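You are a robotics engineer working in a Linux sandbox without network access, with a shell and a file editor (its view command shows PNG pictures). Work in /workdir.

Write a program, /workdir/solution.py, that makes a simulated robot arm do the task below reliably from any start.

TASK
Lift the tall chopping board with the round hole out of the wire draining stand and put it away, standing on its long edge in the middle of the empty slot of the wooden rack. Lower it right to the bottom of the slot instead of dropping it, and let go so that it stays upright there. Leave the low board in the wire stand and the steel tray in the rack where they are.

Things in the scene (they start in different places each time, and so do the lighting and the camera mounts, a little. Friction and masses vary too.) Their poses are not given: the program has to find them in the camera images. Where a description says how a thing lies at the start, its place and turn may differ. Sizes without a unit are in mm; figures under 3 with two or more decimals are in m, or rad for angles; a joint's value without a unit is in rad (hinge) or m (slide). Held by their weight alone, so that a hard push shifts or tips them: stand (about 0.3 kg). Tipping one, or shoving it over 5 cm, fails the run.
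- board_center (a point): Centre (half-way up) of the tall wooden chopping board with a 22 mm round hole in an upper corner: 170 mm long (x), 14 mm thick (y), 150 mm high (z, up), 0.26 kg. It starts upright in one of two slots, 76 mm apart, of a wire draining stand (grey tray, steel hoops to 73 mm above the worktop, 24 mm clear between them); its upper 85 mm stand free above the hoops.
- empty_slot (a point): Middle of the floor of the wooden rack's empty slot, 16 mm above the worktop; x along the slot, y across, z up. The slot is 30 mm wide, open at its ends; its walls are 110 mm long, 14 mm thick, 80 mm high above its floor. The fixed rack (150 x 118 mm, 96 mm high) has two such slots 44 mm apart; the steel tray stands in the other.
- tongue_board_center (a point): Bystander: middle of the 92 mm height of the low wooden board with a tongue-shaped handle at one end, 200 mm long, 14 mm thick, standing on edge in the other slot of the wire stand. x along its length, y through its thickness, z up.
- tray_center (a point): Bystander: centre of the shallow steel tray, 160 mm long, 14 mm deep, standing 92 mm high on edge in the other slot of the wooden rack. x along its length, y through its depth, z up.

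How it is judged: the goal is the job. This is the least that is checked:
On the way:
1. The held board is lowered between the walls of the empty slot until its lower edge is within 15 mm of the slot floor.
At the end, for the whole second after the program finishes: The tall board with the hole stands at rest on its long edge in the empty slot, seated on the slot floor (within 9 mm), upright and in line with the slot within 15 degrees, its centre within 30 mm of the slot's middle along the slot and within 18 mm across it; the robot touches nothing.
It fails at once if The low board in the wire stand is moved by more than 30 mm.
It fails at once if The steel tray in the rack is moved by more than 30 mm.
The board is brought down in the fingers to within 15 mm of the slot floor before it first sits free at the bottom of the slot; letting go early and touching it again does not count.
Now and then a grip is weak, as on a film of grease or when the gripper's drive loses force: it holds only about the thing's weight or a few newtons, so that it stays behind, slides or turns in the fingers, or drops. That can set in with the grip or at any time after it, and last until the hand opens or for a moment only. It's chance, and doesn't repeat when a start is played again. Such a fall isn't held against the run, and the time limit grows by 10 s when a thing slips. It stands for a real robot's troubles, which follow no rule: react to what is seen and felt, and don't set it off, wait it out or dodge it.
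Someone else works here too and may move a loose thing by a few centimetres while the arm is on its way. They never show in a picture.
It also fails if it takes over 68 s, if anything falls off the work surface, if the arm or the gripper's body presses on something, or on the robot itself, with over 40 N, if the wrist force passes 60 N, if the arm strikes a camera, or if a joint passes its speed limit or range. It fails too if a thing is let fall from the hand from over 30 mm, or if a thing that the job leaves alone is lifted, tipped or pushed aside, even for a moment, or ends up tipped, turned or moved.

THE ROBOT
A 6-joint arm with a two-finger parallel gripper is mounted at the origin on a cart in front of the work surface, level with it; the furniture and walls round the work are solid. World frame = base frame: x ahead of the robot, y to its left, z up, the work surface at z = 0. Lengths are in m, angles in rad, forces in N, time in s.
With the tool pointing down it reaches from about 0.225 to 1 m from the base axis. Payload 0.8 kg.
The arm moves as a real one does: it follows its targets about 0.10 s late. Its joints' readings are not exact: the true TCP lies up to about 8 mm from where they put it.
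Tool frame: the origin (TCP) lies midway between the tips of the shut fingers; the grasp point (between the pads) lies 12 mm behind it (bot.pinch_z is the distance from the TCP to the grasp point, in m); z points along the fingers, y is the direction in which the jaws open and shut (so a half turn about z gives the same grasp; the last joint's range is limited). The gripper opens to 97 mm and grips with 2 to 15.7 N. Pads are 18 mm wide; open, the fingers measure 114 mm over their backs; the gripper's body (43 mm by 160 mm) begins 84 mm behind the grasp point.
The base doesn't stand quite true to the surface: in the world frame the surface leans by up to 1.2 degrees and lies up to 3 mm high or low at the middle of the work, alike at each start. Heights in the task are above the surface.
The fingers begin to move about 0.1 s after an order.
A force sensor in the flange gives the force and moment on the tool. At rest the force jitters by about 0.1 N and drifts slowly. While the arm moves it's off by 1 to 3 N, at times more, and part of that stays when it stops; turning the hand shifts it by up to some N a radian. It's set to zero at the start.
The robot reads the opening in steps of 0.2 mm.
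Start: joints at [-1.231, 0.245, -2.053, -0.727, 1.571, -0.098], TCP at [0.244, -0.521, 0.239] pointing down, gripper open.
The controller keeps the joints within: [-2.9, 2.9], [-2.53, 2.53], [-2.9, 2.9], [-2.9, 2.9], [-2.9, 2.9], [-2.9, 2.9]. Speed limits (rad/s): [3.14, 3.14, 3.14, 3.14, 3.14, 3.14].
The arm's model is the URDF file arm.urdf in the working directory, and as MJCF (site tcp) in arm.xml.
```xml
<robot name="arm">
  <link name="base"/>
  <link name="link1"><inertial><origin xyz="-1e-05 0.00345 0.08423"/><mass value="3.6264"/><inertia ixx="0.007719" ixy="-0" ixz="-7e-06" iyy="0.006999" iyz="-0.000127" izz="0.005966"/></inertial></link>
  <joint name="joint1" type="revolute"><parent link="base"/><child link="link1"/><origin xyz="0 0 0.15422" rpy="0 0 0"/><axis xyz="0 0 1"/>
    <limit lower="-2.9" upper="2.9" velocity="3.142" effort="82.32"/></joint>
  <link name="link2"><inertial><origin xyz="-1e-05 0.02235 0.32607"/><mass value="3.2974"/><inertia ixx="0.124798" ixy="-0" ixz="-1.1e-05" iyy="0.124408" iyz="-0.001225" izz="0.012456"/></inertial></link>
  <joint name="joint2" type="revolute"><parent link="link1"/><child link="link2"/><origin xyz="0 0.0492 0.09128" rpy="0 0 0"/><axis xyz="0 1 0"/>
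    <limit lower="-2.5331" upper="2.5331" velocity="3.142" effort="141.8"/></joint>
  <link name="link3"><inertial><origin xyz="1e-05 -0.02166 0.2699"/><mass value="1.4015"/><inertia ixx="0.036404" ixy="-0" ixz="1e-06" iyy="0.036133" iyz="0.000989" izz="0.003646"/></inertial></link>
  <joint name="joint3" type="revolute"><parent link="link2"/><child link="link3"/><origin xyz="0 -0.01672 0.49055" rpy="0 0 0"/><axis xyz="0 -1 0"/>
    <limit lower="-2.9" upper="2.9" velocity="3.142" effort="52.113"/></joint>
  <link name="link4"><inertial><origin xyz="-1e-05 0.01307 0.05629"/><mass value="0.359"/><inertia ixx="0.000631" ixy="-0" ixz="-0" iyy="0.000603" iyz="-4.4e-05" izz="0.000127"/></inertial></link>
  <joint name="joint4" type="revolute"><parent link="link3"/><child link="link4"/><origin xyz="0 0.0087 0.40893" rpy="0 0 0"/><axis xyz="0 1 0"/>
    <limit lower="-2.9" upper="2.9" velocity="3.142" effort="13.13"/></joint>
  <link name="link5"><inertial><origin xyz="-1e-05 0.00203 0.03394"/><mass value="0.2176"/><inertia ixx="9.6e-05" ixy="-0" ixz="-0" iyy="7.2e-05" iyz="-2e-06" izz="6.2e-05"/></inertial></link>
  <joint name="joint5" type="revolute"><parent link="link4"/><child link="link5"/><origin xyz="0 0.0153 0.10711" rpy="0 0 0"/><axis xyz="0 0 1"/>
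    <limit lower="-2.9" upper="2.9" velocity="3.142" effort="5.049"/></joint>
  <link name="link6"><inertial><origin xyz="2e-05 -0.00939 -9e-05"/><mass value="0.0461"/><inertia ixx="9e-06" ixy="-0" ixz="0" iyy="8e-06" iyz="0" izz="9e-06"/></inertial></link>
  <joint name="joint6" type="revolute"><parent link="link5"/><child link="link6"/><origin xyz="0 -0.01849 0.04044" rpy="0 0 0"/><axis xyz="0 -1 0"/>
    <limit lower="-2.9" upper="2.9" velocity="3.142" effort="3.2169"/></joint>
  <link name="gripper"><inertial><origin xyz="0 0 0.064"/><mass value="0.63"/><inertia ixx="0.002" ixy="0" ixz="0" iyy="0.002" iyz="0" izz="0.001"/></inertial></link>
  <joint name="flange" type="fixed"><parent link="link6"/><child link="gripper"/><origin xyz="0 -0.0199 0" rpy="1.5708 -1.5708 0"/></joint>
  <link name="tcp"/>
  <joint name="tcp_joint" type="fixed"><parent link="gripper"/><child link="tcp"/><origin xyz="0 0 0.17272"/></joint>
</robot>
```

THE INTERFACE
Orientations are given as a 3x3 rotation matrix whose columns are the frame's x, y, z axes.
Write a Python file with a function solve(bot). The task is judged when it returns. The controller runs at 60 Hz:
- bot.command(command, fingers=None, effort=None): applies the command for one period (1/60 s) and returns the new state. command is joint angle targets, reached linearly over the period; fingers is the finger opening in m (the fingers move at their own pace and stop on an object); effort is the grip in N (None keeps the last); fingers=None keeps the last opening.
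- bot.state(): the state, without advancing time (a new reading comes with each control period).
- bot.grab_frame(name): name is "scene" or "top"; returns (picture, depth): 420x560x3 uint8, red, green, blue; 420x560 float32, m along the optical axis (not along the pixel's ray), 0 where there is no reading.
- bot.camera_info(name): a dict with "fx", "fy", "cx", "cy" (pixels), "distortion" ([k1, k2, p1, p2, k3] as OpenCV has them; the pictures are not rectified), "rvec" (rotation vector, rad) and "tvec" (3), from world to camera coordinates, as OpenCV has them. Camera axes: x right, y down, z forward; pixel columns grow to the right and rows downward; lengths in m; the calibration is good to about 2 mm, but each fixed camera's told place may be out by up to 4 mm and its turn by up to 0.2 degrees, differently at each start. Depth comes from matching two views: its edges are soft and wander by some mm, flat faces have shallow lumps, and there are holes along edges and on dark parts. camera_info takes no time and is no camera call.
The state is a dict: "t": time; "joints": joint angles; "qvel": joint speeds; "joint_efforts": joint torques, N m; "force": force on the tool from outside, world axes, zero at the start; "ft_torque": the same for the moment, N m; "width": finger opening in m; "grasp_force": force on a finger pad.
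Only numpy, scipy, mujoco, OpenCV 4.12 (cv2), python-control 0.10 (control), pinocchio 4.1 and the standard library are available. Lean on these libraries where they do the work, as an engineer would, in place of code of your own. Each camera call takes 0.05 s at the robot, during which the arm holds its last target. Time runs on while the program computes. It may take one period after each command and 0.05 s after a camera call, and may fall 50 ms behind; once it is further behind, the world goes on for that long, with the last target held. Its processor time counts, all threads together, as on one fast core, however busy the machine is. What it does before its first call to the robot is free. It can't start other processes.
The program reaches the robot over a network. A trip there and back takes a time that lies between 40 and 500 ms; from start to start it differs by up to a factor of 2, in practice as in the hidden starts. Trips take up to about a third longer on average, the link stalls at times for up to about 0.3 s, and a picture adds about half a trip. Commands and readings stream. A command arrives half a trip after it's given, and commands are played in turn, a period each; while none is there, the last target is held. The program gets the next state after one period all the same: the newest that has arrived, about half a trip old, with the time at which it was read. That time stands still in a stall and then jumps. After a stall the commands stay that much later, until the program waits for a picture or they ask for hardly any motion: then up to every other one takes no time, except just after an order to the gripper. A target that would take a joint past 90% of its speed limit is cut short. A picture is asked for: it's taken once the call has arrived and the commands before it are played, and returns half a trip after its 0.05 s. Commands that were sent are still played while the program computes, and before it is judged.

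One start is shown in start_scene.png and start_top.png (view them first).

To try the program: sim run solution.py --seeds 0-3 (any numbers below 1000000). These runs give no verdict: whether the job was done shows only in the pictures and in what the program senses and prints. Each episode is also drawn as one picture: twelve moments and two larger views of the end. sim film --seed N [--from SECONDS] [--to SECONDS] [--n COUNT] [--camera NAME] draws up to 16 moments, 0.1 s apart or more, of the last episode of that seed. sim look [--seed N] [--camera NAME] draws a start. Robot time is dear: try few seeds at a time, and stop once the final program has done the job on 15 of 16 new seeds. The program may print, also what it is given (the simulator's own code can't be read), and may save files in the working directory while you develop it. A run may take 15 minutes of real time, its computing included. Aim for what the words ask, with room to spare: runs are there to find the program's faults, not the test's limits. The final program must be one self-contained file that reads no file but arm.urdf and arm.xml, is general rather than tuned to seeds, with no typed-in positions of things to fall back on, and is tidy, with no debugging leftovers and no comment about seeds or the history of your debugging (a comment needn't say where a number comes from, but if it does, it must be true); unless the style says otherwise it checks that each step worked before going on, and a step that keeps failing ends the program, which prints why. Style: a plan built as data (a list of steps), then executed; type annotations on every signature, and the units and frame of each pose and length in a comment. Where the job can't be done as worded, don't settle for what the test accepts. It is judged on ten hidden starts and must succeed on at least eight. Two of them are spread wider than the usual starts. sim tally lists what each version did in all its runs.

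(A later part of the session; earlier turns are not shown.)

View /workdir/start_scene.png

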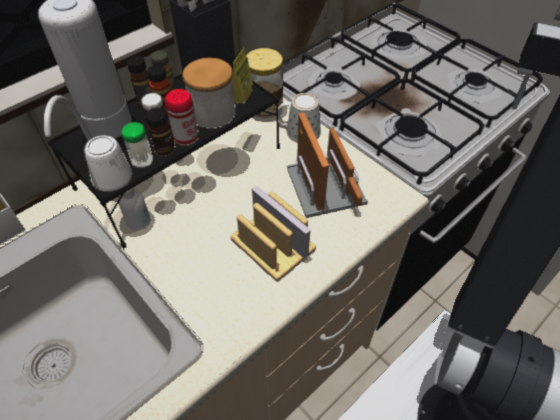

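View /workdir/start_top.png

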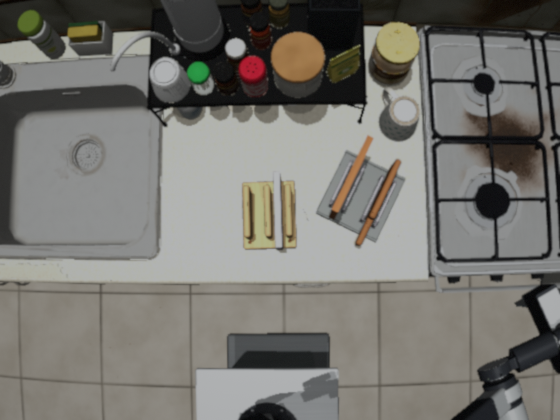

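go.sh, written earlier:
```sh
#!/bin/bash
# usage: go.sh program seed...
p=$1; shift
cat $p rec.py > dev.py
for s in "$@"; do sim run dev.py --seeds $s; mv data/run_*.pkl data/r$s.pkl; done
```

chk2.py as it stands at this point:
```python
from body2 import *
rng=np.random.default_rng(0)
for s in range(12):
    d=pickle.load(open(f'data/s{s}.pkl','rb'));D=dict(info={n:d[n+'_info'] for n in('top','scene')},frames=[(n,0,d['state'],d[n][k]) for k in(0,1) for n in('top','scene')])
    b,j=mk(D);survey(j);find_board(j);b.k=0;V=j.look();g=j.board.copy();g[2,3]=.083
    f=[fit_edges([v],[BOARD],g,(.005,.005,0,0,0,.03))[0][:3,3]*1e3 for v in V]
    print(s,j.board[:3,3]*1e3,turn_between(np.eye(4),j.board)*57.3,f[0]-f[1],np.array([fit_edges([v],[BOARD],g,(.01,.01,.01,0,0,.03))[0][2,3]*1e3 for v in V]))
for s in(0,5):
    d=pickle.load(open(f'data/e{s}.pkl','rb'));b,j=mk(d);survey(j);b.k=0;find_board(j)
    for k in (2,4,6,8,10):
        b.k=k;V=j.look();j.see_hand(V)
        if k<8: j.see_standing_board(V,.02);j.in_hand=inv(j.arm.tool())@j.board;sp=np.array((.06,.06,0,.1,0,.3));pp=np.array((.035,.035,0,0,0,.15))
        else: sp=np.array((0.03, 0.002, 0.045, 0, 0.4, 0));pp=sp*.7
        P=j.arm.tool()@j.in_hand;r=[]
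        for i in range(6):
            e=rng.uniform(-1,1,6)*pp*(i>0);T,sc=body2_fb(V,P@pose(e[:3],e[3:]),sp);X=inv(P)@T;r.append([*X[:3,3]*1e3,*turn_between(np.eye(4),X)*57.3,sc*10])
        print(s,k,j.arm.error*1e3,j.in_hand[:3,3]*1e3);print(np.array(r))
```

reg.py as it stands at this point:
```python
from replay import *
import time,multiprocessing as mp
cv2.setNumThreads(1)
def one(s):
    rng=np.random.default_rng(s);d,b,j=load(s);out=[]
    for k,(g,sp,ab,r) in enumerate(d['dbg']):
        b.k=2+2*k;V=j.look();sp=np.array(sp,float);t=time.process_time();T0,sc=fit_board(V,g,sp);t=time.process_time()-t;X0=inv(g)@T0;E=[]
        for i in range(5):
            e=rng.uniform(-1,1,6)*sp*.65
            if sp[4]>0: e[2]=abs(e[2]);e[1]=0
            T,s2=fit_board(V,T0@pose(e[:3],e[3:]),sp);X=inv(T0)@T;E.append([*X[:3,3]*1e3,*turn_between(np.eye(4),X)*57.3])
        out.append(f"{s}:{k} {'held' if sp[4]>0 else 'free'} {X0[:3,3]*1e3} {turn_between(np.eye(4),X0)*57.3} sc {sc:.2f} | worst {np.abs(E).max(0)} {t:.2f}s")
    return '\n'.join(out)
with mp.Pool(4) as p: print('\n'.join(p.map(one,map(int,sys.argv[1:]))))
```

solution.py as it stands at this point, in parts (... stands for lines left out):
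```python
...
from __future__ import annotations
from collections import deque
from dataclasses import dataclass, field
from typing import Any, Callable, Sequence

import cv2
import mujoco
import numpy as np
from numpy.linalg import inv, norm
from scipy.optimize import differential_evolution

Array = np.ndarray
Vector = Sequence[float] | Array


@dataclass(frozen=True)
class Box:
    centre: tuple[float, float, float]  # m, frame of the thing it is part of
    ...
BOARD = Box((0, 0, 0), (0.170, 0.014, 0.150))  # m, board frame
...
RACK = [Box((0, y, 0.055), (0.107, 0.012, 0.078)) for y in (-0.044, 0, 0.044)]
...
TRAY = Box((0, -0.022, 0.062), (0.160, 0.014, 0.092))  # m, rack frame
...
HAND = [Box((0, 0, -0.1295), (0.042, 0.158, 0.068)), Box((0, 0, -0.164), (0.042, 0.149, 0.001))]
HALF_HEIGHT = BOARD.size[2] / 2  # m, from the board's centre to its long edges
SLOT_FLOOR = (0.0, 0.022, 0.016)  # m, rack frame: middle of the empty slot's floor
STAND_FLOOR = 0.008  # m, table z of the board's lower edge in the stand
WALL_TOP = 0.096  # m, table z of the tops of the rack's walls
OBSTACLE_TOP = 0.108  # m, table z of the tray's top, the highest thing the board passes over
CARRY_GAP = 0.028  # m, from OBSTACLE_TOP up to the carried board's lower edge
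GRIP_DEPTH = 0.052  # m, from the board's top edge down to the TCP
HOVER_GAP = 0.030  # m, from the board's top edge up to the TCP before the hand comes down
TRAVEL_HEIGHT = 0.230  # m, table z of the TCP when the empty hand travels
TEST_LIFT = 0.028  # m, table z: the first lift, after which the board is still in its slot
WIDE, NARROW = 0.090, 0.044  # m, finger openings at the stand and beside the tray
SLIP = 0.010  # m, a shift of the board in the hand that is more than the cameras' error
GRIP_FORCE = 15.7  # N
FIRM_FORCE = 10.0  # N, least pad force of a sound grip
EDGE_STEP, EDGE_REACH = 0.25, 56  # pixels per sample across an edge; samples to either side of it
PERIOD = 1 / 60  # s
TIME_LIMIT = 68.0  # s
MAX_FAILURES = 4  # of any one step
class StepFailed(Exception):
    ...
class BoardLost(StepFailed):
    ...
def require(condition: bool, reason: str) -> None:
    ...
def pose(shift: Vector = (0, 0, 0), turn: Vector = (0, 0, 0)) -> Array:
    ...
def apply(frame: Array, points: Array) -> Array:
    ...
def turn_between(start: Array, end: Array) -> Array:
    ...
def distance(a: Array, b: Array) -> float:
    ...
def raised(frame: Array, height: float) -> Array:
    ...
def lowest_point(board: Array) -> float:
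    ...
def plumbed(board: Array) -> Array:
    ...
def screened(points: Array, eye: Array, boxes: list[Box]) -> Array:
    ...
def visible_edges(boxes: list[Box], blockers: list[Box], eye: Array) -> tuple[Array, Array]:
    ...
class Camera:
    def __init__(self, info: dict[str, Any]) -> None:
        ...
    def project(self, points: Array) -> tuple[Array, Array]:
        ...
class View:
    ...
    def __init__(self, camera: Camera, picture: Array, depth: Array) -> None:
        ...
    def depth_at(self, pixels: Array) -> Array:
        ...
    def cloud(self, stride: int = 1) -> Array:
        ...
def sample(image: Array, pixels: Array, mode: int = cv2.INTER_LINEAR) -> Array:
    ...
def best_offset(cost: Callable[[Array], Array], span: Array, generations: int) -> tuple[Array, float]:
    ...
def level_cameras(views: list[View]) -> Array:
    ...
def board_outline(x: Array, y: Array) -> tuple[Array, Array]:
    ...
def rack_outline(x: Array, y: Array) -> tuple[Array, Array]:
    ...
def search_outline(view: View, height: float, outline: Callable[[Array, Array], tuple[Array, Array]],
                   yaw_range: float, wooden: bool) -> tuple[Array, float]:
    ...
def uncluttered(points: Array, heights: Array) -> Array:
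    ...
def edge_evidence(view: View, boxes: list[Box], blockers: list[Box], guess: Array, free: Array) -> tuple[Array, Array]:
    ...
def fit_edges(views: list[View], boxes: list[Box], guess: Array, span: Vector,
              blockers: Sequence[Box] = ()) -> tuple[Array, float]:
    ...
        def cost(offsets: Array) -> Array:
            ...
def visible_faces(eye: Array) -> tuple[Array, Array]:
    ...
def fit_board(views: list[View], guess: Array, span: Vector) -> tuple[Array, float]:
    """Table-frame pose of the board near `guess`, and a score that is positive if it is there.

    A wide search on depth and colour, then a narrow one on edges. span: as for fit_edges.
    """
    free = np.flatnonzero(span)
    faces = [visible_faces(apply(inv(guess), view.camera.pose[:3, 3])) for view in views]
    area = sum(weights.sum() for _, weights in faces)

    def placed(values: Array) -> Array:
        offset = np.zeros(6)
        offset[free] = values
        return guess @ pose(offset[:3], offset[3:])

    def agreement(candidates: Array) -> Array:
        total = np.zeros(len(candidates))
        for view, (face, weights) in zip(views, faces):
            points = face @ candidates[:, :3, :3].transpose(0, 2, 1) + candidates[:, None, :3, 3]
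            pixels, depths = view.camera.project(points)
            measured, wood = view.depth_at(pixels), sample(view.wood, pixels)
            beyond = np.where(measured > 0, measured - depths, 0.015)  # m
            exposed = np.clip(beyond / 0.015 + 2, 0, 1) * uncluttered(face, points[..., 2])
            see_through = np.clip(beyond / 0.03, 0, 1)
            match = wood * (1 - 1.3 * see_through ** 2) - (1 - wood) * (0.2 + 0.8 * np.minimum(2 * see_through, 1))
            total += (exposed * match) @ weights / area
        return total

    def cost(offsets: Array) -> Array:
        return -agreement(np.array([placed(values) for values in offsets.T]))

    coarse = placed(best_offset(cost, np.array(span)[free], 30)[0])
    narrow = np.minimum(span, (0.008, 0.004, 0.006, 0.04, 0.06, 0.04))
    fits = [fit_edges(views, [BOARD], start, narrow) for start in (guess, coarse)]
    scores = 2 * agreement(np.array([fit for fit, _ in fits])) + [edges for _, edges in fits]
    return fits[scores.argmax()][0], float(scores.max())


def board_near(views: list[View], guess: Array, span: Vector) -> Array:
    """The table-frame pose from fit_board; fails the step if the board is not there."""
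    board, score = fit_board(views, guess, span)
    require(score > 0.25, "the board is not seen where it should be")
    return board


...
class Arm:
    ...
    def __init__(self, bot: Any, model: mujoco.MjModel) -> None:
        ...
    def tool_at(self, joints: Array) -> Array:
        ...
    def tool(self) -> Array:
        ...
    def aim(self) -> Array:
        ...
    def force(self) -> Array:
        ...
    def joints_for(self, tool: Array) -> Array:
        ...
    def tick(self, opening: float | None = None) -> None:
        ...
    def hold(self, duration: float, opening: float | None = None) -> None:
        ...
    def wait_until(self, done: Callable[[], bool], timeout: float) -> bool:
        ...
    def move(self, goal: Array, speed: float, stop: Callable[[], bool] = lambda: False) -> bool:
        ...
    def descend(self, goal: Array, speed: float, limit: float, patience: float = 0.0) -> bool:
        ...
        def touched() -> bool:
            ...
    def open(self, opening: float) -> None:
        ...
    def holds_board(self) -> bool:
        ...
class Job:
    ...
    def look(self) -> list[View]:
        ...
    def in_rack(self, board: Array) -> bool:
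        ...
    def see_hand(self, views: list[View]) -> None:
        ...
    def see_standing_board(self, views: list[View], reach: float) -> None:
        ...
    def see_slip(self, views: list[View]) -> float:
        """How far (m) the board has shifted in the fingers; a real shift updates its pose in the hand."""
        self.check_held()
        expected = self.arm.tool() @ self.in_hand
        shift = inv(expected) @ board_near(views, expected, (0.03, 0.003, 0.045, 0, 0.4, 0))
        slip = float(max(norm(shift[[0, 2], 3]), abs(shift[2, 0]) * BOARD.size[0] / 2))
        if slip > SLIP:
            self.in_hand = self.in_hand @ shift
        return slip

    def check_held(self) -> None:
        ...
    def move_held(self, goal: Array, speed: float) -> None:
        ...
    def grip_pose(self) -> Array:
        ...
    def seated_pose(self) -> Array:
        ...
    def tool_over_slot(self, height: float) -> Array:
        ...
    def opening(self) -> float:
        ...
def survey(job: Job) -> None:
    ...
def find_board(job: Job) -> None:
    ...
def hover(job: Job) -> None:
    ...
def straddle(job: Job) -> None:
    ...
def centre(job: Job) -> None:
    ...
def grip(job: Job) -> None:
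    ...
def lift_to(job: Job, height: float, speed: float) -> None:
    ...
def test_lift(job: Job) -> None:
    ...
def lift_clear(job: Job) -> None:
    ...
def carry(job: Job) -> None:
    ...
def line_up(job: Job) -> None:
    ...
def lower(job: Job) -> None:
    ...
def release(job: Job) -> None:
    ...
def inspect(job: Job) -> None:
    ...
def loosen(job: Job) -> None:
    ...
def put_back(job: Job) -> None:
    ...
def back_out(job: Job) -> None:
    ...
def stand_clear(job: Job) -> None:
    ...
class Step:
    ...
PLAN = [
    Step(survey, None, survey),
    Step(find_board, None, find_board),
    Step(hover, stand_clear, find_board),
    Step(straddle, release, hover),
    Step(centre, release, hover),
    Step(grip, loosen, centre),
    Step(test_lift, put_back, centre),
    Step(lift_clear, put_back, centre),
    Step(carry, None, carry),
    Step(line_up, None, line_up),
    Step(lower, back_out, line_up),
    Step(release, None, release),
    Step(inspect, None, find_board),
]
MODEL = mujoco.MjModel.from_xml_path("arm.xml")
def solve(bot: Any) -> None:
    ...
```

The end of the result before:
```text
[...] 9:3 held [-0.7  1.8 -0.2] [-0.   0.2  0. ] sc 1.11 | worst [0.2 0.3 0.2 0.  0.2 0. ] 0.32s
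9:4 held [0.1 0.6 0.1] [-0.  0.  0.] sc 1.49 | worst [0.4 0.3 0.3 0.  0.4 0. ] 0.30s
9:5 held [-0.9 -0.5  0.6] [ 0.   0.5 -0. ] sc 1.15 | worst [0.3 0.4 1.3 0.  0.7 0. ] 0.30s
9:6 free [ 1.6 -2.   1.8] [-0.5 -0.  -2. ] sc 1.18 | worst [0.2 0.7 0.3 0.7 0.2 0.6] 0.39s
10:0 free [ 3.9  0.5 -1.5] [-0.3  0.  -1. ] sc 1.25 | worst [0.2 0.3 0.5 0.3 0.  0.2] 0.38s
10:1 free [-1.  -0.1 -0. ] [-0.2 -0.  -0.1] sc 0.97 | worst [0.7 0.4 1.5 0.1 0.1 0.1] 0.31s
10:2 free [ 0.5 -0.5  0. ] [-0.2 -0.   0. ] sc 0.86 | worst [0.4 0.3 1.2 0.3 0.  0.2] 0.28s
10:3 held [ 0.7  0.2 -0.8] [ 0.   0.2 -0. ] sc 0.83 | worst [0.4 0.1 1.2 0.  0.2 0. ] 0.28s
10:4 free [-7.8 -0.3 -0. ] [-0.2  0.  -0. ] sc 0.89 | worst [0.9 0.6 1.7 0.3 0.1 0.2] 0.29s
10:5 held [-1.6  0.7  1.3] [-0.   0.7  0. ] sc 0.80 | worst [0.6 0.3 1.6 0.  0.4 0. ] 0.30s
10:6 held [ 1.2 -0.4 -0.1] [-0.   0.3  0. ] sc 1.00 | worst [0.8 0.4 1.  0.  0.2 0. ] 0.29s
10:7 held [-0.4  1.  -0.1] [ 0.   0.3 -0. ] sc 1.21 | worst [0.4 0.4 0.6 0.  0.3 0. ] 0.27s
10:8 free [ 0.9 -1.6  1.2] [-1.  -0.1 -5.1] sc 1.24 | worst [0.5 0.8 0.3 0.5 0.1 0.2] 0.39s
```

```bash
cd /workdir; sed -i 's/^    return fits\[scores.argmax()\]/    if DEB: print(scores,[e for _,e in fits],[(inv(guess)@f)[:3,3]*1e3 for f,_ in fits],(inv(guess)@coarse)[:3,3]*1e3)\n&/; s/^Array = np.ndarray/DEB=1\n&/' solution.py; sed -i 's/precision=1/precision=2/' replay.py; python3 replay.py 1:3 7:5 9:1 3:6; sed -i '/DEB/d' solution.py; sed -i 's/precision=2/precision=1/' replay.py
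```

View /workdir/pics/z.png

```text
[0.69 0.77] [0.22276251869695626, 0.19393504242617887] [array([-1.49,  1.85,  3.19]), array([ 6.36, -4.04, -7.89])] [  4.8   -2.03 -14.86]
1:3 [ 6.36 -4.04 -7.89] [ 0.  -0.1 -0. ] 0.7674462967532856
[1.07 1.11] [0.1948773497611976, 0.18528217178203377] [array([-5.45, -0.07,  0.25]), array([-4.61, -1.01, -2.72])] [-1.35 -2.97 -9.67]
7:5 [-4.61 -1.01 -2.72] [-0.   -0.18 -0.  ] 1.1136961618063919
[0.99 1.01] [0.3285653944469737, 0.32806084954182285] [array([0.08, 0.67, 0.  ]), array([ 0.25,  0.29, -0.15])] [ 4.55 -2.4   0.  ]
9:1 [ 0.25  0.29 -0.15] [-0.94  0.01  0.  ] 1.0115021969774627
[1.15 1.18] [0.26741582487364507, 0.23788727606406163] [array([ 2.94, -3.48,  1.21]), array([ 5.3 , -4.99, -4.11])] [ 10.03  -6.64 -11.26]
3:6 [ 5.3  -4.99 -4.11] [-0.48  0.07  2.32] 1.179331851805469
```

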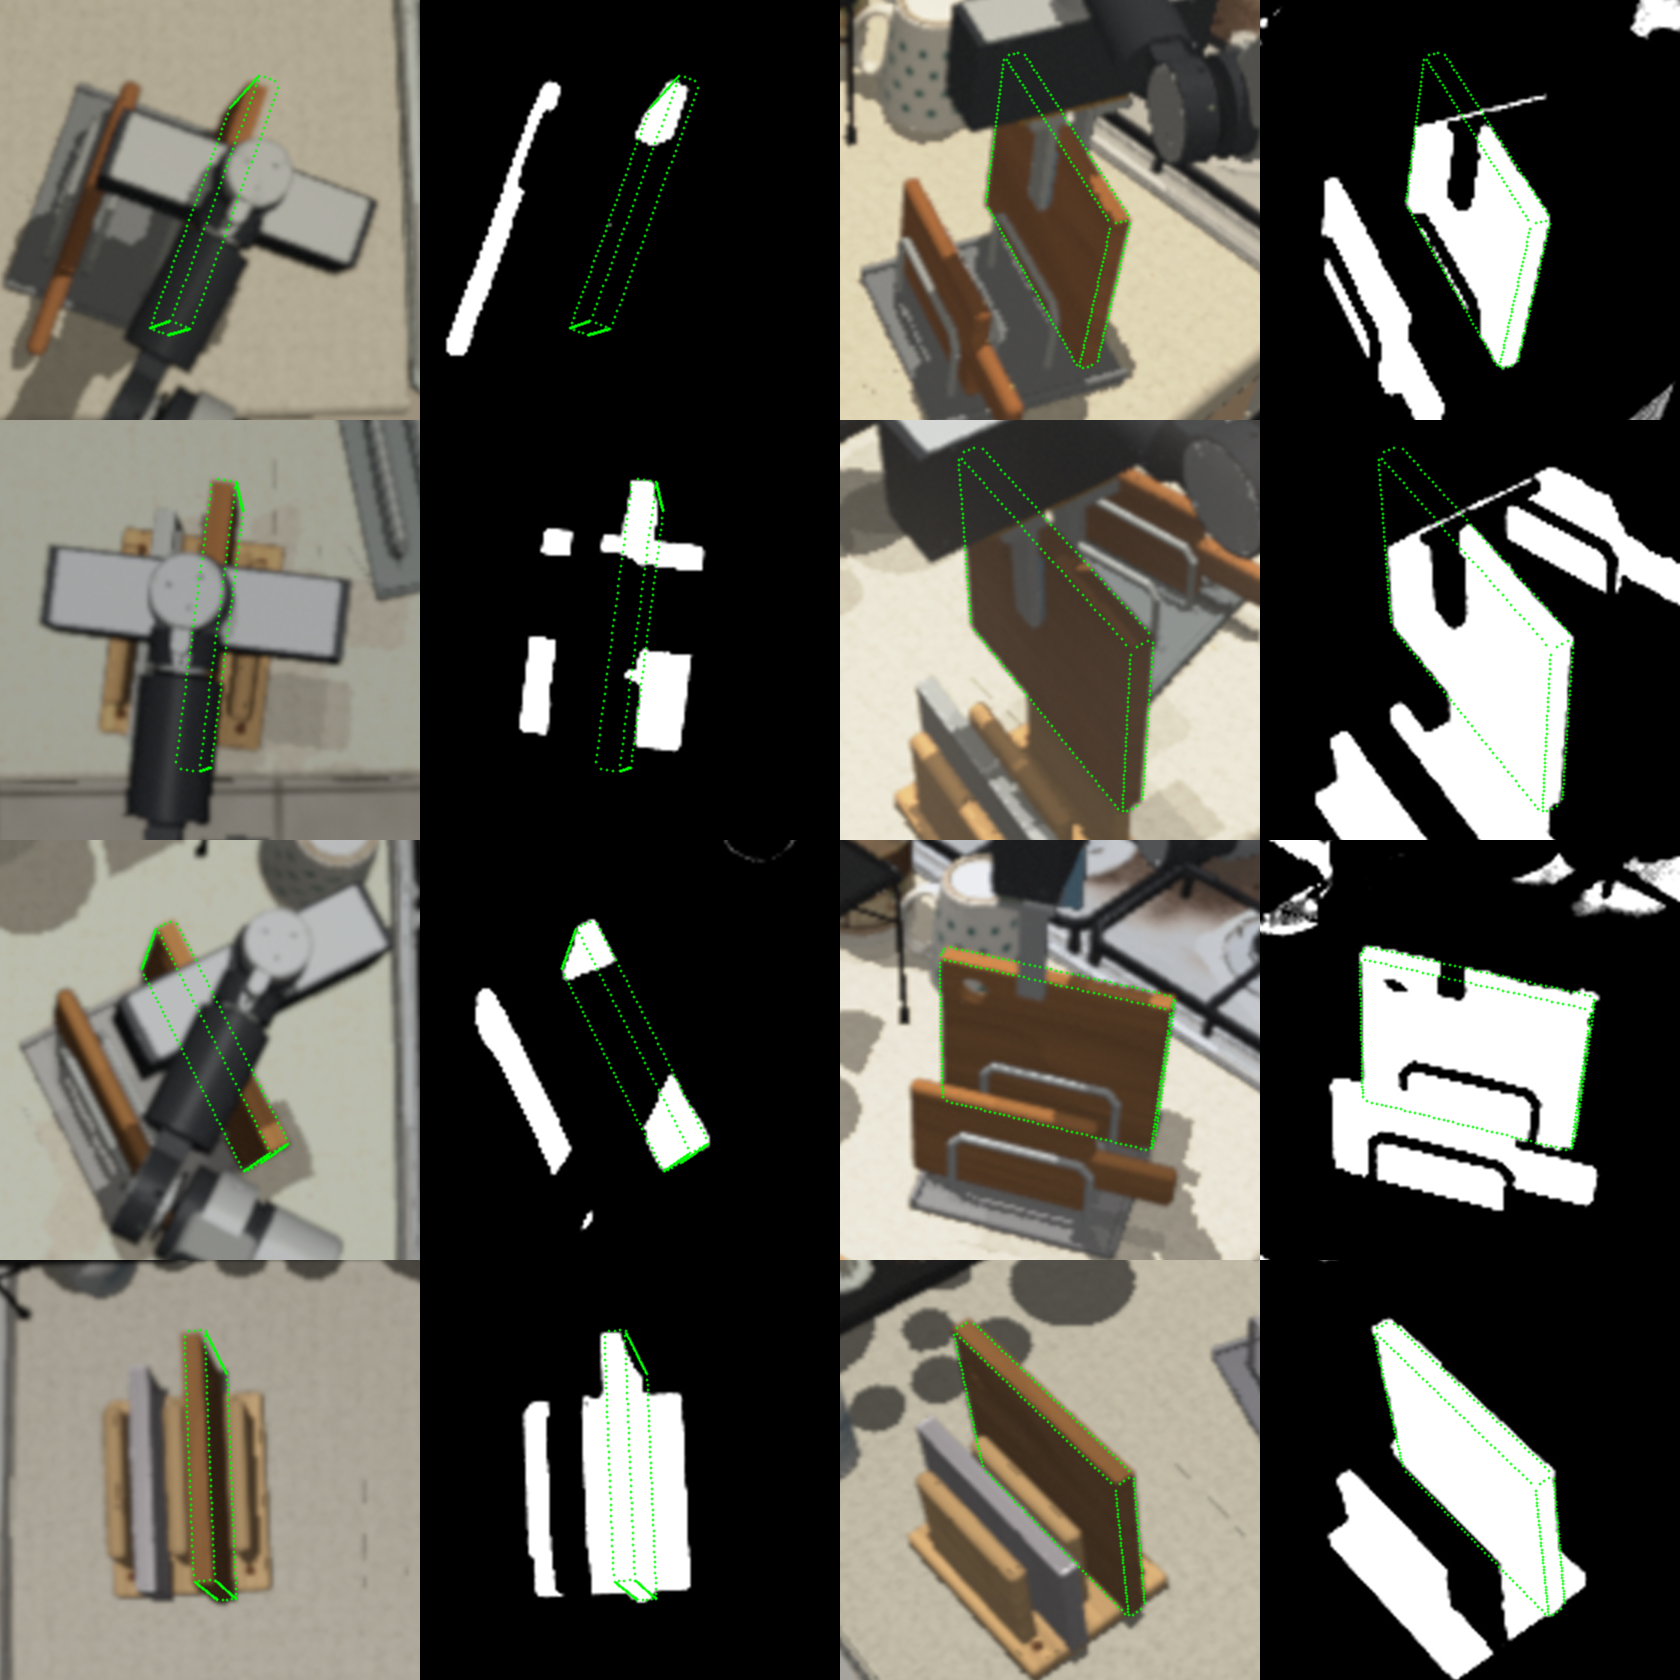

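```bash
cd /workdir; python3 - <<'E'
s=open('solution.py').read()
def rep(a,b):
    global s
    assert s.count(a)==1,a
    s=s.replace(a,b)
rep("""            match = wood * (1 - 1.3 * see_through ** 2) - (1 - wood) * (0.2 + 0.8 * np.minimum(2 * see_through, 1))
""","""            match = np.clip(1.6 - beyond / 0.03, -0.3, 1) * wood - np.clip(0.4 + beyond / 0.02, 0.2, 1) * (1 - wood)
""")
rep("            see_through = np.clip(beyond / 0.03, 0, 1)\n","")
rep("scores = 2 * agreement(np.array([fit for fit, _ in fits])) + [edges for _, edges in fits]","scores = agreement(np.array([fit for fit, _ in fits])) + [2 * edges for _, edges in fits]")
rep("(0.03, 0.003, 0.045, 0, 0.4, 0)","(0.03, 0.002, 0.045, 0, 0.4, 0)")
rep("score > 0.25, \"the board is not seen","score > 0.35, \"the board is not seen")
open('solution.py','w').write(s)
E
sed -i 's/sp=np.array(sp,float);/sp=np.array(sp,float);sp[1]=.002 if sp[4]>0 else sp[1];/' reg.py
OMP_NUM_THREADS=1 OPENBLAS_NUM_THREADS=1 python3 reg.py 1 2 3 4 6 7 8 9 10
```

```text
1:0 free [ 2.2 -3.4  0. ] [-0.6 -0.  -1.6] sc 1.17 | worst [0.6 0.4 0.7 0.1 0.1 0.2] 0.37s
1:1 free [ 0.   0.1 -0. ] [-0.5  0.  -0.1] sc 0.90 | worst [1.5 0.9 2.3 0.1 0.1 0.1] 0.28s
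1:2 free [ 0.6 -0.1 -0. ] [-0.4  0.  -0.1] sc 0.80 | worst [0.9 0.3 1.5 0.2 0.2 0.2] 0.28s
1:3 held [-1.5  1.8  3. ] [ 0. -0. -0.] sc 0.79 | worst [0.6 0.7 1.7 0.  0.3 0. ] 0.27s
1:4 held [-0.   0.7  1.6] [ 0. -0. -0.] sc 0.97 | worst [0.8 0.6 2.1 0.  0.5 0. ] 0.29s
1:5 held [-0.4  0.4  1.9] [ 0.  -0.6  0. ] sc 1.09 | worst [0.4 0.3 1.1 0.  0.1 0. ] 0.29s
1:6 free [-1.6 -1.4  1.3] [-0.2  0.  -1.8] sc 1.18 | worst [0.3 0.2 0.3 0.1 0.1 0.2] 0.37s
2:0 free [0.3 3.4 2. ] [-0.3 -0.  -5.1] sc 1.25 | worst [0.4 0.1 0.3 0.2 0.1 0. ] 0.38s
2:1 free [ 0.6 -0.3  0. ] [-0.2  0.   0.1] sc 0.95 | worst [0.5 0.2 2.  0.2 0.1 0.1] 0.30s
2:2 free [ 0.1 -0.2 -0. ] [-0.5  0.   0.2] sc 0.85 | worst [0.6 0.2 1.3 0.1 0.1 0.1] 0.28s
2:3 held [0.3 0.1 0.4] [ 0.   0.1 -0. ] sc 0.77 | worst [0.6 0.2 0.6 0.  0.5 0. ] 0.29s
2:4 held [0.7 0.  1.1] [ 0. -0. -0.] sc 0.87 | worst [0.8 0.1 1.3 0.  0.5 0. ] 0.30s
2:5 held [ 1.8 -0.2 -3.6] [-0.   0.5 -0. ] sc 1.14 | worst [0.3 0.4 0.9 0.  0.3 0. ] 0.29s
2:6 free [ 5.3 -1.6  0.3] [-0.4 -0.  -1.5] sc 1.22 | worst [0.3 0.2 0.6 0.1 0.1 0.1] 0.39s
3:0 free [-7.1 -1.2  3.2] [-0.6  0.  -0.4] sc 1.18 | worst [0.3 0.3 0.4 0.2 0.  0.1] 0.39s
3:1 free [-2.   0.1  0. ] [-0.3 -0.  -1.1] sc 0.77 | worst [3.  1.4 2.7 0.4 0.1 0.7] 0.30s
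3:2 free [ 0.4 -0.4  0. ] [-0.8  0.   0.5] sc 0.69 | worst [2.6 0.4 0.8 1.1 0.2 1.4] 0.30s
3:3 held [-0.4  0.6  0.5] [0.  0.2 0. ] sc 0.66 | worst [0.8 0.4 1.7 0.  0.2 0. ] 0.31s
3:4 held [ 0.9 -0.2 -0.9] [-0.   0.8  0. ] sc 0.92 | worst [0.6 0.2 0.6 0.  0.6 0. ] 0.29s
3:5 held [ 0.1 -0.8 -1.7] [-0.  -0.1  0. ] sc 0.90 | worst [0.6 0.2 1.1 0.  0.6 0. ] 0.31s
3:6 free [ 2.9 -3.5  1.2] [-0.1 -0.   2.7] sc 1.14 | worst [0.5 0.3 0.6 0.2 0.  0.1] 0.39s
4:0 free [-2.5  1.7 -3. ] [-0.1 -0.  -0. ] sc 1.20 | worst [0.7 0.4 1.4 0.1 0.1 0.2] 0.37s
4:1 free [-1.6  0.5  0. ] [-0.3  0.  -0.1] sc 0.91 | worst [0.7 0.4 1.  0.1 0.1 0.2] 0.29s
4:2 free [ 0.6  3.3 -2. ] [-0.   0.   0.1] sc 1.18 | worst [0.3 0.3 0.5 0.1 0.1 0.1] 0.38s
4:3 free [-0.6  0.5  0. ] [-0.2  0.   0. ] sc 0.95 | worst [0.2 0.5 0.8 0.2 0.  0.1] 0.31s
4:4 free [-0.5  0.2 -0. ] [-0.3  0.  -0.2] sc 0.79 | worst [1.3 0.2 2.  0.2 0.1 0.6] 0.28s
4:5 held [-0.2  0.4 -0.2] [-0.   0.1  0. ] sc 0.87 | worst [0.5 0.1 1.4 0.  0.3 0. ] 0.27s
4:6 held [ 1.4 -0.2 -0.6] [ 0.  -0.1 -0. ] sc 1.01 | worst [0.3 0.2 0.4 0.  0.2 0. ] 0.29s
4:7 held [ 1.3 -0.3 -0.1] [ 0.  -0.1 -0. ] sc 1.12 | worst [0.5 0.6 0.2 0.  0.3 0. ] 0.29s
4:8 free [ 6.  -5.2  0.7] [-0.8 -0.  -2.6] sc 1.19 | worst [0.4 0.5 0.9 0.2 0.1 0.2] 0.39s
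6:0 free [2.8 0.8 1.4] [ 0.  -0.  -0.2] sc 1.18 | worst [0.4 0.2 0.7 0.1 0.1 0.2] 0.36s
6:1 free [0.2 0.5 0. ] [0.  0.  0.3] sc 0.93 | worst [0.8 0.6 2.1 0.2 0.1 0.2] 0.30s
6:2 free [-0.5  0.1  0. ] [ 0.  -0.   0.2] sc 0.69 | worst [0.6 0.3 1.4 0.2 0.  0.2] 0.29s
6:3 held [-0.3  0.4 -1.3] [ 0.   0.3 -0. ] sc 0.72 | worst [0.2 0.4 0.7 0.  0.3 0. ] 0.29s
6:4 held [0.6 0.5 0.6] [ 0. -0.  0.] sc 1.00 | worst [0.4 0.3 0.5 0.  0.3 0. ] 0.32s
6:5 held [ 0.7  0.1 -0.9] [ 0.   0.6 -0. ] sc 1.13 | worst [0.6 0.6 0.9 0.  0.3 0. ] 0.32s
6:6 free [ 2.8 -1.2  0.7] [-0.3 -0.  -3.3] sc 1.13 | worst [0.4 0.3 0.7 0.2 0.  0.3] 0.38s
7:0 free [10.2 -0.9  0.9] [-0.7  0.  -0.1] sc 1.14 | worst [0.2 0.3 0.7 0.1 0.1 0.1] 0.36s
7:1 free [-0.5 -0.4 -0. ] [-0.8 -0.  -0.1] sc 0.85 | worst [0.6 0.9 2.4 0.4 0.2 0.2] 0.30s
7:2 free [0.6 0.1 0. ] [-0.4 -0.   0.5] sc 0.76 | worst [0.8 0.6 1.3 0.6 0.1 0.3] 0.30s
7:3 held [-5.   1.8  1.5] [-0.  -0.3  0. ] sc 0.86 | worst [0.3 0.3 0.8 0.  0.2 0. ] 0.30s
7:4 held [-3.8 -0.1 -2.3] [0.  0.9 0. ] sc 1.02 | worst [0.8 0.7 1.6 0.  0.4 0. ] 0.30s
7:5 held [-6.  -0.   0.1] [-0.  0. -0.] sc 0.94 | worst [0.5 0.1 0.3 0.  0.2 0. ] 0.29s
7:6 free [3.4 0.9 2.2] [0.1 0.  2.2] sc 1.20 | worst [2.4 2.5 1.  2.2 0.1 0.2] 0.39s
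8:0 free [ 6.7  6.9 -4.3] [ 0.  -0.  -0.4] sc 1.17 | worst [0.4 0.1 0.5 0.1 0.  0.1] 0.39s
8:1 free [ 2.  -0.6  0. ] [-0.5  0.   0.2] sc 1.05 | worst [2.1 0.6 1.6 0.1 0.1 0.3] 0.31s
8:2 free [-1.4  0.8 -0. ] [-0.1  0.  -0. ] sc 0.75 | worst [0.4 0.2 1.  0.2 0.  0.2] 0.29s
8:3 held [-1.1  1.  -0.3] [0.  0.4 0. ] sc 0.76 | worst [1.  0.2 0.8 0.  0.3 0. ] 0.30s
8:4 held [ 1.7 -0.   0.1] [ 0.  -0.1 -0. ] sc 0.92 | worst [0.4 0.2 0.8 0.  0.2 0. ] 0.29s
8:5 held [ 0.8  0.2 -0. ] [ 0.   0.4 -0. ] sc 1.28 | worst [0.4 0.4 0.4 0.  0.3 0. ] 0.30s
8:6 free [ 0.7 -3.5  0.8] [-0.7 -0.  -1. ] sc 1.29 | worst [0.2 0.2 0.4 0.2 0.1 0.3] 0.37s
9:0 free [ 2.4 -2.8  2.1] [-0.7  0.   1.7] sc 1.32 | worst [0.7 1.6 0.3 1.2 0.2 0.6] 0.40s
9:1 free [ 0.3  0.3 -0. ] [-1.  0. -0.] sc 1.07 | worst [0.5 0.8 2.  1.2 0.2 0.4] 0.31s
9:2 free [-0.4  0.6 -0. ] [-0.7 -0.   0.2] sc 1.00 | worst [0.5 0.5 2.1 0.2 0.1 0.2] 0.31s
9:3 held [-1.   1.8 -0.3] [0. 0. 0.] sc 1.14 | worst [0.6 0.3 0.3 0.  0.1 0. ] 0.28s
9:4 held [-0.4  0.6  0.2] [-0.  0.  0.] sc 1.37 | worst [0.6 0.3 0.4 0.  0.2 0. ] 0.31s
9:5 held [-1.2 -0.1  1.9] [ 0. -0. -0.] sc 1.01 | worst [0.2 0.1 0.8 0.  0.4 0. ] 0.31s
9:6 free [ 1.8 -1.4  2.1] [ 0.1 -0.  -2. ] sc 1.18 | worst [0.5 0.9 0.7 0.9 0.2 0.2] 0.41s
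10:0 free [3.1 1.2 2.2] [-0.2  0.  -1. ] sc 1.12 | worst [0.6 0.7 1.6 0.2 0.1 0.1] 0.41s
10:1 free [-1.  -0.1 -0. ] [-0.2 -0.  -0.1] sc 0.87 | worst [0.7 0.5 1.6 0.2 0.1 0.1] 0.30s
10:2 free [ 0.2 -0.5 -0. ] [-0.1  0.  -0.1] sc 0.80 | worst [0.9 0.2 1.2 0.3 0.1 0.4] 0.28s
10:3 held [ 0.4  0.3 -0.7] [-0.   0.4  0. ] sc 0.81 | worst [0.6 0.4 1.  0.  0.4 0. ] 0.29s
10:4 free [-7.6 -0.2  0. ] [-0.1  0.   0. ] sc 0.84 | worst [1.2 0.4 1.7 0.2 0.1 0.2] 0.30s
10:5 held [-1.7  0.7  1.5] [-0.   0.6 -0. ] sc 0.78 | worst [0.6 0.2 1.2 0.  0.4 0. ] 0.29s
10:6 held [ 1.3 -0.5  0. ] [ 0.   0.3 -0. ] sc 0.95 | worst [0.6 0.5 0.5 0.  0.2 0. ] 0.28s
10:7 held [-0.5  1.   0. ] [ 0.   0.1 -0. ] sc 1.04 | worst [0.7 0.4 0.6 0.  0.1 0. ] 0.30s
10:8 free [ 0.5 -0.8  2.1] [-0.6 -0.1 -5.1] sc 1.13 | worst [0.3 0.2 1.2 0.3 0.  0.1] 0.36s
```

```bash
cd /workdir; cat > brief.py <<'E'
import sys,re
for l in sys.stdin:
    l=l.rstrip()
    if 'fit [' in l:
        v=[[float(x) for x in g.split()] for g in re.findall(r'\[([^\]]*)\]',l)];sc=float(l.split()[-1])
        if max(map(abs,v[1]))>11 or sc<.6: print(l)
    elif 'see_slip' in l:
        if float(l.split()[2])>4 or float(l.split()[4])<15: print(l)
    elif 'see_hand' in l or l.startswith('1 run') or 'printed' in l: pass
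    else: print(l.replace('peaks (forces smoothed over 0.04 s; joint_speed as a share of its limit)',''))
E
./go.sh solution.py 11 12 13 14 15 16 17 18 | tee -a log.txt | python3 brief.py
```

```text
seed 11: ran (32.59 s, 2.97 s of it while the program computed)
  : {'wrist_N': 3.87, 'joint_speed': 0.27}
        25.4 touch at 12.0 above goal
    The board stands in the slot: -3 mm along, -1 mm across, 1 mm up, 1 deg off.
seed 11 drawn, picture: /workdir/pics/film_24_11.png
seed 12: ran (37.21 s, 2.96 s of it while the program computed)
  : {'wrist_N': 16.37, 'joint_speed': 0.25}
          fit [ 489.9 -181.8  113.6] [-0.1  0.5 -0. ] [0. 0. 0.] 0.59
        29.1 touch at 13.5 above goal
          fit [611.   -1.7  92.7] [12.7  2.5  1.7] [ 0.4 -0.   1.4] 0.95
    The board stands in the slot: 0 mm along, 0 mm across, 2 mm up, 1 deg off.
seed 12 drawn, picture: /workdir/pics/film_25_12.png
seed 13: ran (35.73 s, 3.02 s of it while the program computed)
  : {'wrist_N': 16.76, 'joint_speed': 0.3}
        27.9 touch at 13.7 above goal
    The board stands in the slot: 1 mm along, -1 mm across, 0 mm up, 0 deg off.
seed 13 drawn, picture: /workdir/pics/film_26_13.png
seed 14: ran (35.07 s, 3.1 s of it while the program computed)
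  : {'wrist_N': 20.72, 'joint_speed': 0.31}
        20.0 see_slip 4.9 gf 15.7
        27.7 touch at 6.8 above goal
    The board stands in the slot: -1 mm along, 4 mm across, -0 mm up, 0 deg off.
seed 14 drawn, picture: /workdir/pics/film_27_14.png
seed 15: ran (35.82 s, 2.92 s of it while the program computed)
  : {'wrist_N': 5.74, 'joint_speed': 0.23}
        28.8 touch at 14.0 above goal
    The board stands in the slot: -1 mm along, 1 mm across, 1 mm up, 0 deg off.
seed 15 drawn, picture: /workdir/pics/film_28_15.png
seed 16: ran (34.05 s, 3.06 s of it while the program computed)
  : {'wrist_N': 13.26, 'joint_speed': 0.28}
        26.6 touch at 13.2 above goal
    The board stands in the slot: -1 mm along, 0 mm across, 2 mm up, 0 deg off.
seed 16 drawn, picture: /workdir/pics/film_29_16.png
seed 17: ran (36.45 s, 2.9 s of it while the program computed)
  : {'wrist_N': 16.72, 'joint_speed': 0.23}
        29.3 touch at 12.0 above goal
    The board stands in the slot: 2 mm along, -0 mm across, -1 mm up, 0 deg off.
seed 17 drawn, picture: /workdir/pics/film_30_17.png
seed 18: ran (35.23 s, 3.02 s of it while the program computed)
  : {'wrist_N': 17.67, 'joint_speed': 0.31}
        20.4 see_slip 5.1 gf 15.7
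        27.9 touch at 8.4 above goal
    The board stands in the slot: -3 mm along, 0 mm across, 1 mm up, 0 deg off.
seed 18 drawn, picture: /workdir/pics/film_31_18.png
```

```bash
cd /workdir; grep -A22 "seed 14: ran" log.txt | head -20;  grep -A22 "seed 18: ran" log.txt | head -18
cat > inj.py <<'E'

# ---- fault injection: (step, delay in periods, duration in periods or None = until the hand opens) ----
_cur={'name':None,'n':0,'on':False,'done':False,'left':0}
def _mark(f):
    def g(job):
        _cur['name']=f.__name__;_cur['n']=0;print('    %.1f > %s'%(job.arm.state['t'],f.__name__));return f(job)
    g.__name__=f.__name__;return g
_m={s.run:_mark(s.run) for s in PLAN}
_fbd=find_board
def find_board(job): return _fbd(job)
PLAN=[Step(_m[s.run],s.recover,_m[s.resume_at]) for s in PLAN]
find_board=_m[_fbd]
_oc=_Rec.command
def _c(s,q,fingers=None,effort=None):
    c=_cur;c['n']+=1
    if not c['done'] and c['name']==INJ[0] and c['n']>INJ[1]: c['done']=c['on']=True;c['left']=INJ[2] or 1e9;print('    INJECT')
    if c['on']:
        c['left']-=1
        if fingers is not None and fingers>.0145: c['on']=False
        elif c['left']<0: c['on']=False;fingers=0.
        else:
            fingers=INJ[3] if c['left']>1e9-INJ[4] or INJ[2] else 0.
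            if INJ[3]==0: effort=2.
            st=dict(_oc(s,q,fingers,effort))
            if st['width']>.012 and INJ[3]: st['grasp_force']=15.6
            return st
    return _oc(s,q,fingers,effort)
_Rec.command=_c
E
cat > gi.sh <<'E'
#!/bin/bash
(cat solution.py rec.py; echo "INJ=$2"; cat inj.py) > dev.py; sim run dev.py --seeds $1 | python3 brief.py; mv data/run_*.pkl data/r$1.pkl
E
chmod +x gi.sh; ./gi.sh 20 "('test_lift',0,None,.0155,1e4)"; ./gi.sh 21 "('lift_clear',45,None,.0155,40)";  ./gi.sh 22 "('line_up',5,None,.0155,20)"; ./gi.sh 23 "('carry',40,None,.0155,30)"
```

```text
seed 14: ran (35.07 s, 3.1 s of it while the program computed)
  peaks (forces smoothed over 0.04 s; joint_speed as a share of its limit): {'wrist_N': 20.72, 'joint_speed': 0.31}
  printed:
          fit [451.  -87.5  82.6] [ 0.3 -1.8 -0.4] [-1.1 -0.1 -3. ] 1.06
        6.8 see_hand [-0.3  8.1 11.9]
          fit [450.8 -87.   82.6] [-0.   0.5 -0. ] [-0.6 -0.  -0.1] 0.86
        10.3 see_hand [-0.1  8.8 11.6]
          fit [451.2 -87.6  82.6] [ 0.1 -0.7  0. ] [-0.8  0.  -0.1] 0.78
          fit [452.3 -87.6 110. ] [ 1.1 -0.3 -0.9] [ 0.  -0.1  0. ] 0.88
        14.9 see_slip 1.4 gf 15.7
          fit [452.8 -87.8 209.8] [ 1.5 -0.8 -1.1] [ 0. -0.  0.] 1.14
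        17.5 see_slip 1.8 gf 15.7
        20.0 see_hand [2.5 4.4 7.8]
          fit [459.2  35.2 212.1] [-0.8  3.3  4.8] [ 0.  -0.4  0. ] 1.06
        20.0 see_slip 4.9 gf 15.7
        27.7 touch at 6.8 above goal
          fit [455.9  40.4  90.9] [-2.3 -1.2 -0.1] [-0.1  0.   0.8] 1.06
    The board stands in the slot: -1 mm along, 4 mm across, -0 mm up, 0 deg off.
seed 14 drawn, picture: /workdir/pics/film_27_14.png
1 run
seed 18: ran (35.23 s, 3.02 s of it while the program computed)
  peaks (forces smoothed over 0.04 s; joint_speed as a share of its limit): {'wrist_N': 17.67, 'joint_speed': 0.31}
  printed:
          fit [ 541.7 -199.3   81.8] [ 3.7 -5.3 -1.2] [-0.9 -0.  -1.5] 1.11
        6.6 see_hand [1.7 6.  5.8]
          fit [ 541.5 -199.4   81.9] [-0.2 -0.1  0. ] [-0.7  0.   0.1] 0.72
        10.1 see_hand [1.3 6.2 5.3]
          fit [ 542.  -199.3   81.9] [ 0.5  0.  -0. ] [-1.   0.   0.4] 0.69
          fit [ 541.2 -198.2  111.6] [-0.8  1.2  1.6] [0.  0.3 0. ] 0.73
        14.7 see_slip 1.8 gf 15.7
          fit [ 541.9 -199.6  212.2] [-0.  -0.3  1. ] [-0.  0. -0.] 0.99
        17.2 see_slip 1.0 gf 15.7
        20.4 see_hand [2.2 4.  5.6]
          fit [468.2  73.3 215.9] [-2.7  0.2  4.4] [ 0.  -0.5  0. ] 0.88
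        20.4 see_slip 5.1 gf 15.7
        27.9 touch at 8.4 above goal
          fit [467.3  75.4  91.6] [ 2.  -2.2  0.6] [-0.3 -0.   2.7] 1.12
    The board stands in the slot: -3 mm along, 0 mm across, 1 mm up, 0 deg off.
seed 20: ran (46.53 s, 3.57 s of it while the program computed)
  : {'wrist_N': 3.54, 'joint_speed': 0.29}
        0.0 > survey
        1.4 > find_board
        3.3 > hover
        7.1 > straddle
        9.3 > centre
        11.5 > grip
        13.1 > test_lift
        INJECT
          fit [ 462.3 -222.7   82.6] [ -0.2   0.8 -28. ] [ 0.   0.2 -0. ] 0.89
        15.5 see_slip 28.0 gf 15.6
    15.5 s: test_lift failed: weak grip: slid 28 mm, 15.6 N on the pads
        18.6 > centre
        21.1 > grip
        22.7 > test_lift
        25.1 > lift_clear
        27.7 > carry
        30.1 > line_up
        32.6 > lower
        38.6 touch at 8.4 above goal
        38.6 > release
        40.6 > inspect
        43.1 > find_board
    The board stands in the slot: -4 mm along, -1 mm across, 1 mm up, 0 deg off.
seed 20 drawn, picture: /workdir/pics/film_32_20.png
seed 21: stopped at 22.35 s: the force at the wrist passed 60 N (22.35 s, 2.1 s of it while the program computed)
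  : {'wrist_N': 61.59, 'joint_speed': 0.24}
        0.0 > survey
        1.4 > find_board
        3.4 > hover
        8.0 > straddle
        10.3 > centre
        12.7 > grip
        14.3 > test_lift
        16.9 > lift_clear
        INJECT
          fit [562.   85.4 160.6] [-10.3  -1.3 -51.6] [  0.  -11.7   0. ] 0.19
    19.9 s: lift_clear failed: the board is not seen where it should be
seed 21 drawn, picture: /workdir/pics/film_33_21.png
seed 22: ran (56.74 s, 4.69 s of it while the program computed)
  : {'wrist_N': 16.73, 'joint_speed': 0.29}
        0.0 > survey
        1.1 > find_board
        2.7 > hover
        6.8 > straddle
        9.1 > centre
        10.8 > grip
        12.3 > test_lift
        14.4 > lift_clear
        16.9 > carry
        19.2 > line_up
        INJECT
          fit [519.2 175.8 162. ] [-22.1  -3.4 -51.4] [-0.  -4.3 -0. ] 0.50
        20.4 see_slip 55.9 gf 15.6
    20.8 s: line_up failed: the board slipped out of the fingers
        24.8 > find_board
        25.8 > hover
        30.2 > straddle
        32.4 > centre
        34.2 > grip
        35.6 > test_lift
        37.7 > lift_clear
        40.1 > carry
        40.9 > line_up
        43.0 > lower
        49.2 touch at 11.6 above goal
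        49.2 > release
        51.2 > inspect
        53.7 > find_board
    The board stands in the slot: -1 mm along, -1 mm across, 2 mm up, 0 deg off.
seed 22 drawn, picture: /workdir/pics/film_34_22.png
seed 23: ran (55.1 s, 4.38 s of it while the program computed)
  : {'wrist_N': 18.93, 'joint_speed': 0.28}
        0.0 > survey
        1.4 > find_board
        3.3 > hover
        7.7 > straddle
        10.0 > centre
        12.1 > grip
        13.8 > test_lift
        16.2 > lift_clear
        19.1 > carry
        INJECT
        20.7 > line_up
    22.1 s: line_up failed: the board slipped out of the fingers
        25.4 > find_board
        26.8 > hover
        30.7 > straddle
        33.0 > centre
        35.1 > grip
    37.6 s: grip failed: no firm grip: 28 mm, 15.7 N
        38.3 > centre
        40.4 > grip
    42.9 s: grip failed: no firm grip: 28 mm, 15.7 N
        43.6 > centre
        45.7 > grip
    48.2 s: grip failed: no firm grip: 28 mm, 15.7 N
        48.9 > centre
        51.1 > grip
    53.5 s: grip failed: no firm grip: 27 mm, 15.7 N
    Giving up: grip keeps failing.
seed 23 drawn, picture: /workdir/pics/film_35_23.png
mv: cannot stat 'data/run_*.pkl': No such file or directory
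```

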